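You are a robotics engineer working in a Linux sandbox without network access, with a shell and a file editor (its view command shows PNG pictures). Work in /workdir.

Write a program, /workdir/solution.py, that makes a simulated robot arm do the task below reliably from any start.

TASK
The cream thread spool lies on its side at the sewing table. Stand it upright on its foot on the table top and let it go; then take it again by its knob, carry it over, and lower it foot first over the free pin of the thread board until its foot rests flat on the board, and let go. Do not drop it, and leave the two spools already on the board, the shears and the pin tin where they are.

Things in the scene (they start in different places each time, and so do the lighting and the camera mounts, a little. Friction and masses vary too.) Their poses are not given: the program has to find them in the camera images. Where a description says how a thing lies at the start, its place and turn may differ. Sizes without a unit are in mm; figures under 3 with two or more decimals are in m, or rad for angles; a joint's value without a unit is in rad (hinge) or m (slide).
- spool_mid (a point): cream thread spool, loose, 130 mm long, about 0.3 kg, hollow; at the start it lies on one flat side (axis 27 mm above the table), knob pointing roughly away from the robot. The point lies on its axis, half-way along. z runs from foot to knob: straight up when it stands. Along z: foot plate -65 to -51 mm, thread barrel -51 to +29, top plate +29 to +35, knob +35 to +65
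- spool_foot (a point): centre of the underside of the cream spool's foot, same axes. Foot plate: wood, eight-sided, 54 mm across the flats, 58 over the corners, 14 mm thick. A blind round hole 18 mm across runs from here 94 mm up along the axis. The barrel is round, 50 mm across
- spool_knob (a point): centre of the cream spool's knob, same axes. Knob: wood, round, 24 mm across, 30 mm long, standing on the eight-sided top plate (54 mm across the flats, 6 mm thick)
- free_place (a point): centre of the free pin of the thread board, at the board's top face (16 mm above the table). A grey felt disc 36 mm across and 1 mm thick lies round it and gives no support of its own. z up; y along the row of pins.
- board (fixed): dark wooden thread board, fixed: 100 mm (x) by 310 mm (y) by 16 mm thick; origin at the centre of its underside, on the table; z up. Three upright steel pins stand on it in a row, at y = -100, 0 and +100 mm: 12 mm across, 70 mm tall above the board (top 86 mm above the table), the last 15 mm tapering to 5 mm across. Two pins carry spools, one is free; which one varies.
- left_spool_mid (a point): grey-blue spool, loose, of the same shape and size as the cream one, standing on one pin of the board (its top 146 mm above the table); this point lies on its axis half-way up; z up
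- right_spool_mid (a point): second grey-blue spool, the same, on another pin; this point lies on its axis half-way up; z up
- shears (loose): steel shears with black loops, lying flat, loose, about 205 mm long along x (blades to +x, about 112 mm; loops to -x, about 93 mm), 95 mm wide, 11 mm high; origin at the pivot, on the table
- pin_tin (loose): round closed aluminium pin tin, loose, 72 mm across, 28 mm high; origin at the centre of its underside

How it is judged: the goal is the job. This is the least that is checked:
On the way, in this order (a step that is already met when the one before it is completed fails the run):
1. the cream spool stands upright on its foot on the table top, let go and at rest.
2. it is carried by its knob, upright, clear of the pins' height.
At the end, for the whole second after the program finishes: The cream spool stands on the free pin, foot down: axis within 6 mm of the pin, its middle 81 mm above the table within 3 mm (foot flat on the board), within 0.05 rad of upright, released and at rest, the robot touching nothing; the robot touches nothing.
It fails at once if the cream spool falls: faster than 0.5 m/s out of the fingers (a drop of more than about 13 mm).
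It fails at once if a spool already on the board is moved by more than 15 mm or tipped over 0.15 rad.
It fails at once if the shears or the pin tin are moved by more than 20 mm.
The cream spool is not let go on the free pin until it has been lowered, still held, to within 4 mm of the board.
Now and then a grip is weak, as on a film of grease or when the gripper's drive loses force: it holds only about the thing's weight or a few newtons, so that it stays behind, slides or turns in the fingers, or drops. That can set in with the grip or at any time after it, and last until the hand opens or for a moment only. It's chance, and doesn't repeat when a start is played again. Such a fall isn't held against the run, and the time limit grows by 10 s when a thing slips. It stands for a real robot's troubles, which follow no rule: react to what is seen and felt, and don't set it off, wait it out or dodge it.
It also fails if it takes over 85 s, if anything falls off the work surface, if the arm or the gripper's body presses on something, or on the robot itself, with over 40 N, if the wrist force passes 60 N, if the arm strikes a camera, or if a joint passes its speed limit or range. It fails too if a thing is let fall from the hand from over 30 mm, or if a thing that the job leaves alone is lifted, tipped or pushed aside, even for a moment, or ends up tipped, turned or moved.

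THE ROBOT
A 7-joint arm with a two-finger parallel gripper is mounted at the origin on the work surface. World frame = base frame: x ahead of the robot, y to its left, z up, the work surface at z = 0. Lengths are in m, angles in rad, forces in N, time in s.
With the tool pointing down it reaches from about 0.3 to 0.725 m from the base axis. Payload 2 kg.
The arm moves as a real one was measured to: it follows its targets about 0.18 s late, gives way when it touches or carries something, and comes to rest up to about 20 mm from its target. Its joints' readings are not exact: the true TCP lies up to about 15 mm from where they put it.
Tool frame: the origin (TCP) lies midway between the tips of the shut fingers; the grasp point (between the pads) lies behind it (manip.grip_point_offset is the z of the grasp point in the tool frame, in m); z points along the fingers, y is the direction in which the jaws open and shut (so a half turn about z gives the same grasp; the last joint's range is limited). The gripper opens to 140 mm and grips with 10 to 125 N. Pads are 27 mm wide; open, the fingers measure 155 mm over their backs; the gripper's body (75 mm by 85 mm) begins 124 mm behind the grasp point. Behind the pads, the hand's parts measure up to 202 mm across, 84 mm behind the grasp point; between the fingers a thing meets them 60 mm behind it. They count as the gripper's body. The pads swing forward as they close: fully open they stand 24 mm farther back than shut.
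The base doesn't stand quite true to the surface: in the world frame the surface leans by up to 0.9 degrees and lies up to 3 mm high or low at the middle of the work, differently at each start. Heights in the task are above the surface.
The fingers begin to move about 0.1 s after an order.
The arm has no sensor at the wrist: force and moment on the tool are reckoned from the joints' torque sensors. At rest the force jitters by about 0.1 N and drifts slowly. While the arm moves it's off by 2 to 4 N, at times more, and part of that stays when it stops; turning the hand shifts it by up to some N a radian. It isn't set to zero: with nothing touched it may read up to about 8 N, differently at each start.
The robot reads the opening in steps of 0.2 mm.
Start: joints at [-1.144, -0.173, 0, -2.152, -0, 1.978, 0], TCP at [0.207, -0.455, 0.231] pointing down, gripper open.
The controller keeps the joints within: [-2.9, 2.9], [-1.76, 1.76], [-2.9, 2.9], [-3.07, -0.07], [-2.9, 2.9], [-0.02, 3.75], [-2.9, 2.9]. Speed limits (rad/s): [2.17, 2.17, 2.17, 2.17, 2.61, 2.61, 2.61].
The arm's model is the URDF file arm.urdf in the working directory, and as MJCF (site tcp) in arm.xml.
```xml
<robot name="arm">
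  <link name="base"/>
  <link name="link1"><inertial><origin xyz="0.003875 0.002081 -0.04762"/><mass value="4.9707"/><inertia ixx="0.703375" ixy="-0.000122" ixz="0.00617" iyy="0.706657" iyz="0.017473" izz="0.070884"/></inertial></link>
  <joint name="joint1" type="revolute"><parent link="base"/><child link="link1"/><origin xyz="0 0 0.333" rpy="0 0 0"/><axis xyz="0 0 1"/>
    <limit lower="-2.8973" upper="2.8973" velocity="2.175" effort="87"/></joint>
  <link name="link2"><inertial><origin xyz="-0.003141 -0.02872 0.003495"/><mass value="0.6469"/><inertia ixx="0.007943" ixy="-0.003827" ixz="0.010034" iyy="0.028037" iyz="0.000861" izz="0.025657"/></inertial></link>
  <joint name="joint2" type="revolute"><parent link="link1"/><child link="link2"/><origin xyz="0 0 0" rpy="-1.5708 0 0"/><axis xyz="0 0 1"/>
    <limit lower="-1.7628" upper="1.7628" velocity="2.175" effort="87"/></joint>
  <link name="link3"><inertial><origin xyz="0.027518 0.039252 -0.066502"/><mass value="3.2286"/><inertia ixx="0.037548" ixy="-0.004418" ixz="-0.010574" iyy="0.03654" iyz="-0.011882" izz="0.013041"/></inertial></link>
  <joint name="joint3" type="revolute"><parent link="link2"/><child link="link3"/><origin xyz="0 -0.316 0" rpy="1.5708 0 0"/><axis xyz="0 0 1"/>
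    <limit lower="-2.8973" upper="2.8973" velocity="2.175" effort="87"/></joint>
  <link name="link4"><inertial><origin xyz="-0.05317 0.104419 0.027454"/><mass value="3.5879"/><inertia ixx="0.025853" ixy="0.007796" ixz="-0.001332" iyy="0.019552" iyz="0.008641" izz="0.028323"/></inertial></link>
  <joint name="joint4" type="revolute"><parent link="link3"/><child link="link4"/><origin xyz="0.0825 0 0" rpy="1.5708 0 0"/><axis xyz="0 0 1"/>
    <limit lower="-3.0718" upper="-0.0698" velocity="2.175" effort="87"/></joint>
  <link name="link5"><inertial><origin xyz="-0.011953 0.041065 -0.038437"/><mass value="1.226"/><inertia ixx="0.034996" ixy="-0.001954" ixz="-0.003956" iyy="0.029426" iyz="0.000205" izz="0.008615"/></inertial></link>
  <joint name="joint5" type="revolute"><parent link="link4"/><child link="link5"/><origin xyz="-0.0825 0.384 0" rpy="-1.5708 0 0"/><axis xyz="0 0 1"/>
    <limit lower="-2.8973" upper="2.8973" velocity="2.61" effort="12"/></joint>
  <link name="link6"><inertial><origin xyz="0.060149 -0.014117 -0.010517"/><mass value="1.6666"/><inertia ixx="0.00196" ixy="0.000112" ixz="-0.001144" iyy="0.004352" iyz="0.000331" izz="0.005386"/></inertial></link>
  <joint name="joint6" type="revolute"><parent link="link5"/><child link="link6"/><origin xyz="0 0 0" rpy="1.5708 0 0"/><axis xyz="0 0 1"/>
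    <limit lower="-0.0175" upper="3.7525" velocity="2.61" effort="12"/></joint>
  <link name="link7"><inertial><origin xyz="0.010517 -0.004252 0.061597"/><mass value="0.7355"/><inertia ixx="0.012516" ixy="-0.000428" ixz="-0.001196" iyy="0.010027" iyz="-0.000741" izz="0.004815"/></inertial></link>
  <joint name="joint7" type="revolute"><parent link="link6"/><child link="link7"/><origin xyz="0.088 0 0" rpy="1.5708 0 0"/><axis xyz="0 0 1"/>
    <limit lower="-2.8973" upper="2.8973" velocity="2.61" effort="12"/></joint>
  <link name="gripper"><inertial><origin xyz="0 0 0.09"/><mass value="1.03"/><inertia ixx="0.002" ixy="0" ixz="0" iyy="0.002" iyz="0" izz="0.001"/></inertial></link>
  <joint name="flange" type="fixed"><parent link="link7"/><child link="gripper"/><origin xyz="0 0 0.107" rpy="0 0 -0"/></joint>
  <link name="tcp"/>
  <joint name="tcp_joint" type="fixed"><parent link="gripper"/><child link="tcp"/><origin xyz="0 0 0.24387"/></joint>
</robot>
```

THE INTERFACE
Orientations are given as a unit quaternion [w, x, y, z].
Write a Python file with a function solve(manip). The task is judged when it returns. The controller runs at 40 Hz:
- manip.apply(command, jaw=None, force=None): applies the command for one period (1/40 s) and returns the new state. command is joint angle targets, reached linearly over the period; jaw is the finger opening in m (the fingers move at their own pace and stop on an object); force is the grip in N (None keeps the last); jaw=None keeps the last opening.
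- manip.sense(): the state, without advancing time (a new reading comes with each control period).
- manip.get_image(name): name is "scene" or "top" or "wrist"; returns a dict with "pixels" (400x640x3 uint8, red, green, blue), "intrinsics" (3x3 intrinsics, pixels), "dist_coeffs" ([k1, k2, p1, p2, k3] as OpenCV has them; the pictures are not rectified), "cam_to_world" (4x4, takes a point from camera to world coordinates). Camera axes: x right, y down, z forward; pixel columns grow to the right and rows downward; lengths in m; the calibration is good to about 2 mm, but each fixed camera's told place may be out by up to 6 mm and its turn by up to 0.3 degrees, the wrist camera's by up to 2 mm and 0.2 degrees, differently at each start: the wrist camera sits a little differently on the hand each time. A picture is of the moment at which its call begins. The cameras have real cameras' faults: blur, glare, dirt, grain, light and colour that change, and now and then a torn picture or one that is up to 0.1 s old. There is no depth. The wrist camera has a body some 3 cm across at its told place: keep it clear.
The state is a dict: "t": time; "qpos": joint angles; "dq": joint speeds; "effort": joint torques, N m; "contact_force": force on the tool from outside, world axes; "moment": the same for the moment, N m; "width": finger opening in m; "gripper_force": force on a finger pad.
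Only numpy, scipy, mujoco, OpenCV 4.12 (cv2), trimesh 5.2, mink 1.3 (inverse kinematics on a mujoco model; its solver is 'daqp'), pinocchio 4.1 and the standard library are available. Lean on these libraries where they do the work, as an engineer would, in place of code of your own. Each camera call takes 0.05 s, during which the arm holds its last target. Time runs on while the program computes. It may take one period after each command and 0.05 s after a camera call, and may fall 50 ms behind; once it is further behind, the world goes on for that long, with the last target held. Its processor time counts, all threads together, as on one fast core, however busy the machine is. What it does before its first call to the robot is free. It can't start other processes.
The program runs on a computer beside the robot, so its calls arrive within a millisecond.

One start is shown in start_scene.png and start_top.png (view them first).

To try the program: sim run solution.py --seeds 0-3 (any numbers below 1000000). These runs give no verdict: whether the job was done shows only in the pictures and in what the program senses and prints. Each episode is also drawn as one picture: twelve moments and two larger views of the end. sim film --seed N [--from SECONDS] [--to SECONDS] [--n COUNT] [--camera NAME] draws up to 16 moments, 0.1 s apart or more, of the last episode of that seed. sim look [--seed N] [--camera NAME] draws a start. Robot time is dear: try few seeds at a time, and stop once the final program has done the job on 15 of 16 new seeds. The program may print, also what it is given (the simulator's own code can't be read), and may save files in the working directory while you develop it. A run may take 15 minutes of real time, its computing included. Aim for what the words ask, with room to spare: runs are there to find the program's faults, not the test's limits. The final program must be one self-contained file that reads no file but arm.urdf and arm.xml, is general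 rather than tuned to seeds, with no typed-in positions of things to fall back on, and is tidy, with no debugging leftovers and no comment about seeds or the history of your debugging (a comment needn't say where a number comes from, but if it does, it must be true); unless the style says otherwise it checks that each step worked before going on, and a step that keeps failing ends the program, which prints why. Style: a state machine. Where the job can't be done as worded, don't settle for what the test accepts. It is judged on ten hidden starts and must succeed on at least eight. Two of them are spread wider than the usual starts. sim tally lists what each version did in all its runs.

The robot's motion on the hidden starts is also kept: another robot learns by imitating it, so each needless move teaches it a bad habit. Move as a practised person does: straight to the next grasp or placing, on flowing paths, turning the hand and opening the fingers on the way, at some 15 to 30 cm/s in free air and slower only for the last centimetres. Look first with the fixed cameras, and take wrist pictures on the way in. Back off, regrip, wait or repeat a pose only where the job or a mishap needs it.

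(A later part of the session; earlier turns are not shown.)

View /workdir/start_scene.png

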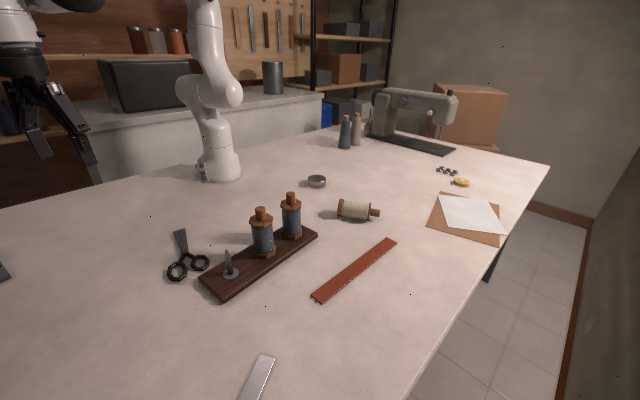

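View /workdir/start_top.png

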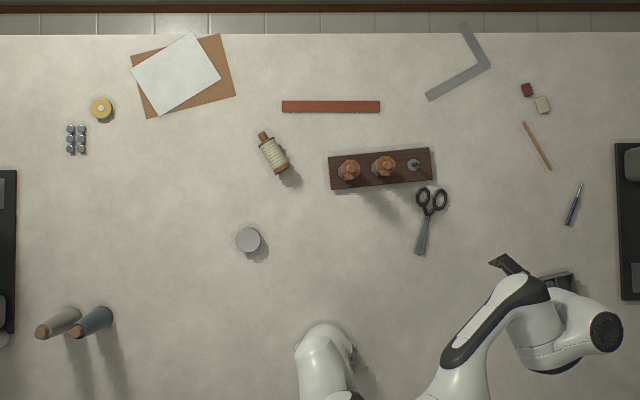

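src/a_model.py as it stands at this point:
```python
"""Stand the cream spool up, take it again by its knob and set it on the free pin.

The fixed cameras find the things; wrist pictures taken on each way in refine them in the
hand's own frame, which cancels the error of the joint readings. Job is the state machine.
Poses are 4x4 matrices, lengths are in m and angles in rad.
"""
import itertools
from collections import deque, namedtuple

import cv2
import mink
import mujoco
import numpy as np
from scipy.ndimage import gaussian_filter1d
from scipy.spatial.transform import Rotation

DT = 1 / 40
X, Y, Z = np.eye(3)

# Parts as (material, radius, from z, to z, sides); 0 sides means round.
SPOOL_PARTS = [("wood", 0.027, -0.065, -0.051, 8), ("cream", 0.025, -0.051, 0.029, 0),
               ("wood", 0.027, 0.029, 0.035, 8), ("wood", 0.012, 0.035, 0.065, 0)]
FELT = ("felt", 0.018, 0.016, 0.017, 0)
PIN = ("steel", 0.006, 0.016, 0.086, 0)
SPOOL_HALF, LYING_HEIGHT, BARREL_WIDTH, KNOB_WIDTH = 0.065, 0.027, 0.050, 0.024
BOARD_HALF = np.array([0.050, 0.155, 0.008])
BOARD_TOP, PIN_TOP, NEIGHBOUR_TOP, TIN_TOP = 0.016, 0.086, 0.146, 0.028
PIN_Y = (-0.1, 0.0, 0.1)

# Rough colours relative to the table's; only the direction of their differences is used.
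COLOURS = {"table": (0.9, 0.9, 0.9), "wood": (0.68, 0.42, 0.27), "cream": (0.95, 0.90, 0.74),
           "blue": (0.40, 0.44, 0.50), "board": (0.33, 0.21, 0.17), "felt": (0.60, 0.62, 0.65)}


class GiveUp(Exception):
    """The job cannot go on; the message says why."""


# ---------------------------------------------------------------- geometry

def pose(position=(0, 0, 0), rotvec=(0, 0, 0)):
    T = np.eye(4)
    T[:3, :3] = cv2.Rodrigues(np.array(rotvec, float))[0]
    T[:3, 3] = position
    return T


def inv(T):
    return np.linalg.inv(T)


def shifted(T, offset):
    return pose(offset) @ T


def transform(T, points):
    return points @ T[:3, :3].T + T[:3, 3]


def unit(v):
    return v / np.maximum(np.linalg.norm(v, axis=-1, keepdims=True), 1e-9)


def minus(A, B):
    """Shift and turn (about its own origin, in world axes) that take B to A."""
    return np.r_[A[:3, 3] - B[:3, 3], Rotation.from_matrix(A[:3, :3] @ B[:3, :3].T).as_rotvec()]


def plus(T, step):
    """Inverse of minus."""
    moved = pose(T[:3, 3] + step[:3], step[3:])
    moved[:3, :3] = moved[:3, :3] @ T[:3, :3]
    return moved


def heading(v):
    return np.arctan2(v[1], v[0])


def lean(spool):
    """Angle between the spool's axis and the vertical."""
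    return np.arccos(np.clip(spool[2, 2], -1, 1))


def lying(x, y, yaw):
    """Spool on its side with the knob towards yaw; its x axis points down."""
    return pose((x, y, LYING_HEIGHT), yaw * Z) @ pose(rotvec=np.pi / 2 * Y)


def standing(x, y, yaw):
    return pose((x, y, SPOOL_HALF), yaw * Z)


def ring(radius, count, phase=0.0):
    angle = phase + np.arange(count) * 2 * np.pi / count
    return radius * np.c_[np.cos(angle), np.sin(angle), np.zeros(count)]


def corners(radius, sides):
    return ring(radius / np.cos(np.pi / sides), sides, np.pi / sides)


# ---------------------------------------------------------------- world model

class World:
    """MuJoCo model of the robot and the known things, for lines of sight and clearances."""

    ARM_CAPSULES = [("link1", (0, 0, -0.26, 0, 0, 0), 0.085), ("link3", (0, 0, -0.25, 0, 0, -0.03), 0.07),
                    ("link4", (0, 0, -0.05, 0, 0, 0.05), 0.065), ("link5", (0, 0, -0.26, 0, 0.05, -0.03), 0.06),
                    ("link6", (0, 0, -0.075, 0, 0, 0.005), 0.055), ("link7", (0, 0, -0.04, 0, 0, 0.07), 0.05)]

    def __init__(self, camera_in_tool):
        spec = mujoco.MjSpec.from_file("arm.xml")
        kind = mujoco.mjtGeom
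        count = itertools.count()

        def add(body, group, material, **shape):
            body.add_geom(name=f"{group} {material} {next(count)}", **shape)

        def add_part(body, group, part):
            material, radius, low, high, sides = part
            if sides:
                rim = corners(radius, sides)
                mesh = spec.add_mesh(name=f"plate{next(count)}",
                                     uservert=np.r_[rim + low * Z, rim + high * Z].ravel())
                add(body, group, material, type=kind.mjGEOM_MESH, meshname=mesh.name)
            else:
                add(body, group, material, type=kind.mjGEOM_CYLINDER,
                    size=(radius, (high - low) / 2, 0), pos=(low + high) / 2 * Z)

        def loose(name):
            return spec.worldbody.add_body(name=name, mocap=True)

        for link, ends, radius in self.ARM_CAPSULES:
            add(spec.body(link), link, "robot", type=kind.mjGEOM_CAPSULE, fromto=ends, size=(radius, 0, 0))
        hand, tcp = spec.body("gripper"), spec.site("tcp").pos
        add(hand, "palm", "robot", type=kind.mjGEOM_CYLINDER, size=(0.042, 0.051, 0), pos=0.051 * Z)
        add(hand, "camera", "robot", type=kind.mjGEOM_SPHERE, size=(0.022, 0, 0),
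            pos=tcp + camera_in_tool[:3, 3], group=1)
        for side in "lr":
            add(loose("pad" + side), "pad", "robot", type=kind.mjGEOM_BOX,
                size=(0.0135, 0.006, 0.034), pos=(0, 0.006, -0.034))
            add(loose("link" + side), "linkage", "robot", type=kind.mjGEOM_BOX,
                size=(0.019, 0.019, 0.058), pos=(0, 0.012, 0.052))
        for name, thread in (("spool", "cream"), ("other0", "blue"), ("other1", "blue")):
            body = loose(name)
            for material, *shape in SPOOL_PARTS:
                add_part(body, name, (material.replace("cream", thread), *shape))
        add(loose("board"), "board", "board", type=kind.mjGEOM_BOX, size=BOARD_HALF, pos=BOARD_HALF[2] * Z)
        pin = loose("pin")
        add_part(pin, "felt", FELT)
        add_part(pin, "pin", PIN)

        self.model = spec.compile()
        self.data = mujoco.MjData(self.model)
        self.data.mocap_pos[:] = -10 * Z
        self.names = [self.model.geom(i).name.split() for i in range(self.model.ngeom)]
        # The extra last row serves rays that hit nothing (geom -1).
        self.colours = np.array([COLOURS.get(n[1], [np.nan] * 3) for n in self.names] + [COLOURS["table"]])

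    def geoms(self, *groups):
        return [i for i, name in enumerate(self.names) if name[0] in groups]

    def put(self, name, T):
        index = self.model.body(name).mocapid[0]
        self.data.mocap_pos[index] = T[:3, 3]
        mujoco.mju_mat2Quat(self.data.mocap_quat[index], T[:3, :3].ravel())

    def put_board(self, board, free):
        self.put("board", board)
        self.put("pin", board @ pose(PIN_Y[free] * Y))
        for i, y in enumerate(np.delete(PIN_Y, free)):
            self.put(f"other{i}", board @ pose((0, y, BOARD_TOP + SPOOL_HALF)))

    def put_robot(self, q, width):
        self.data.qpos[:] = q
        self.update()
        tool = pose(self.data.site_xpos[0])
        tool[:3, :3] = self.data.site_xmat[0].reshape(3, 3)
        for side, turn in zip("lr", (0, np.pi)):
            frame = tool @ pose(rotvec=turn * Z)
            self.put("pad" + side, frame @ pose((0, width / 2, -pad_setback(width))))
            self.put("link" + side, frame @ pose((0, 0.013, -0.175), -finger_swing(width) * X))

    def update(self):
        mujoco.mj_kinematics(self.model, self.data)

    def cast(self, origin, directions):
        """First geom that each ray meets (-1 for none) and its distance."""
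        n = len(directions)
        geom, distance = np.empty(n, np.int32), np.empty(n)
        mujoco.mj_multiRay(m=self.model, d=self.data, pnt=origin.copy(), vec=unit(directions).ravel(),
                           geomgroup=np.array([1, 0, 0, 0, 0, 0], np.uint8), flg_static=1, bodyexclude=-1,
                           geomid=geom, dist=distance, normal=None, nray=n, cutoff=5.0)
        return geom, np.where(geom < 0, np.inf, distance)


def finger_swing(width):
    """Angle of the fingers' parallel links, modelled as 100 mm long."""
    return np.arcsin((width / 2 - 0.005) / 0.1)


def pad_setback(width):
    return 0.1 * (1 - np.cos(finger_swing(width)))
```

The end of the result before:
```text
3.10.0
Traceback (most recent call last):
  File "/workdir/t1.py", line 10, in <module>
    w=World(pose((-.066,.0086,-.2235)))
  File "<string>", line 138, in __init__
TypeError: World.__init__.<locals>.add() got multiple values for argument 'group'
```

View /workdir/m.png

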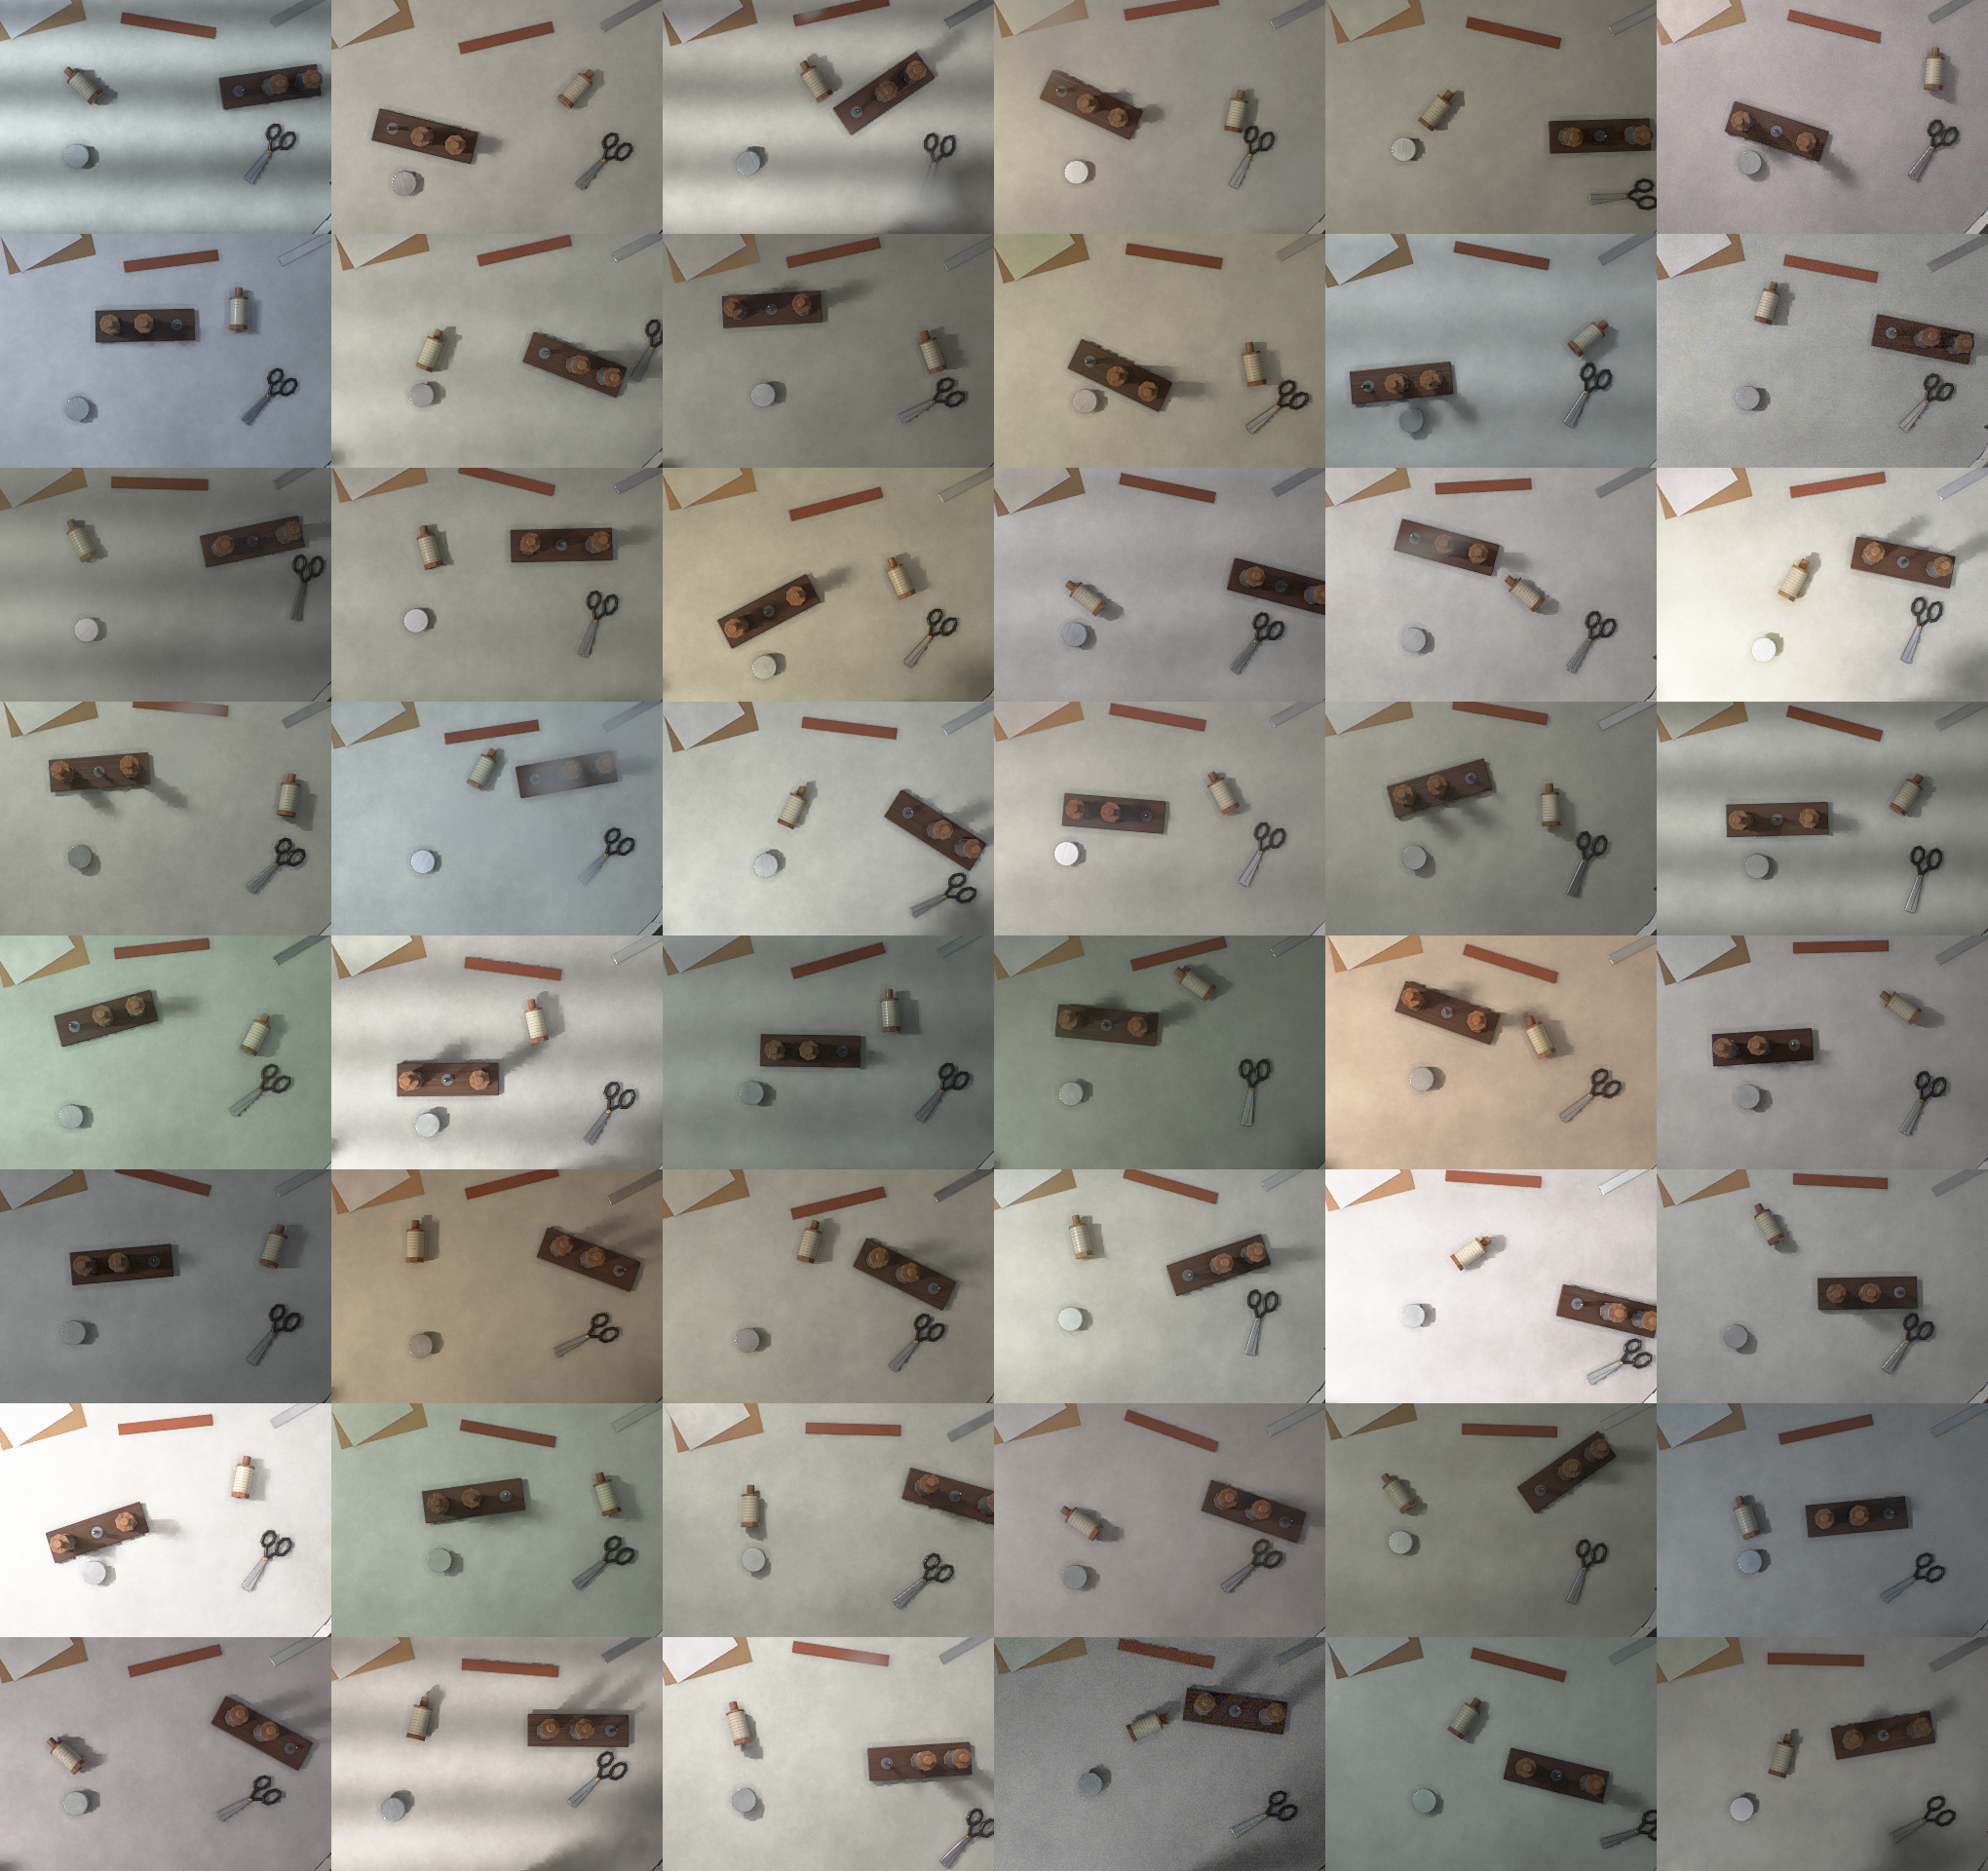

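```bash
cd /workdir; rm m.png; sed -i 's/def add(body, group, material, \*\*shape)/def add(body, group, material, \/, **shape)/' src/a_model.py; python t1.py
```

View /workdir/m.png

```text
data/st_0.pk [0.5895 0.2788 0.0143] 0.83 2 [ 0.5735 -0.2127  0.0245] 1.0 [ 0.5613 -0.2117  0.0258] 0.86 0.44 [0.01  0.108 0.049]
data/st_1.pk [ 0.3607 -0.1983 -0.0057] 0.84 0 [0.6133 0.2482 0.02  ] 0.93 [0.6163 0.2412 0.0208] 0.96 0.45 [0.007 0.084 0.049]
data/st_11.pk [ 0.5008  0.1179 -0.0072] 1.0 2 [ 0.6129 -0.2299  0.0216] 0.99 [ 0.6123 -0.2302  0.02  ] 0.95 0.41 [0.007 0.086 0.055]
data/st_12.pk [ 0.5008 -0.2553 -0.0034] 0.91 0 [0.4178 0.3002 0.0235] 0.95 [0.4204 0.2918 0.0206] 0.94 0.48 [0.006 0.08  0.036]
data/st_2.pk [0.4839 0.1999 0.0083] 0.93 0 [ 0.6374 -0.1938  0.0229] 0.95 [ 0.6268 -0.1912  0.0203] 0.95 0.47 [0.004 0.067 0.039]
data/st_3.pk [ 0.4904  0.3075 -0.0021] 0.91 1 [ 0.4743 -0.0985  0.0227] 1.0 [ 0.4701 -0.0903  0.018 ] 0.83 0.5 [0.006 0.07  0.035]
data/st_4.pk [0.5681 0.1159 0.005 ] 0.88 2 [ 0.5393 -0.3108  0.0209] 0.96 [ 0.5369 -0.3077  0.0281] 0.93 0.46 [0.005 0.065 0.039]
data/st_6.pk [0.4317 0.2714 0.0025] 0.79 0 [ 0.5628 -0.2088  0.0251] 1.0 [ 0.5617 -0.2024  0.0258] 0.89 0.57 [0.005 0.065 0.037]
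data/st_7.pk [ 0.5553 -0.2932  0.0007] 0.92 1 [0.4808 0.2043 0.0222] 0.98 [0.471  0.2207 0.0233] 0.93 0.46 [0.004 0.068 0.037]
data/st_8.pk [ 0.3702  0.3291 -0.0158] 0.9 1 [ 0.5596 -0.1769  0.0232] 1.0 [ 0.5608 -0.1715  0.0191] 0.91 0.44 [0.006 0.068 0.036]
data/st_9.pk [ 0.4371 -0.2119  0.0099] 0.92 0 [0.6413 0.1358 0.0229] 0.82 [0.6262 0.1411 0.0215] 0.92 0.47 [0.005 0.073 0.04 ]
```

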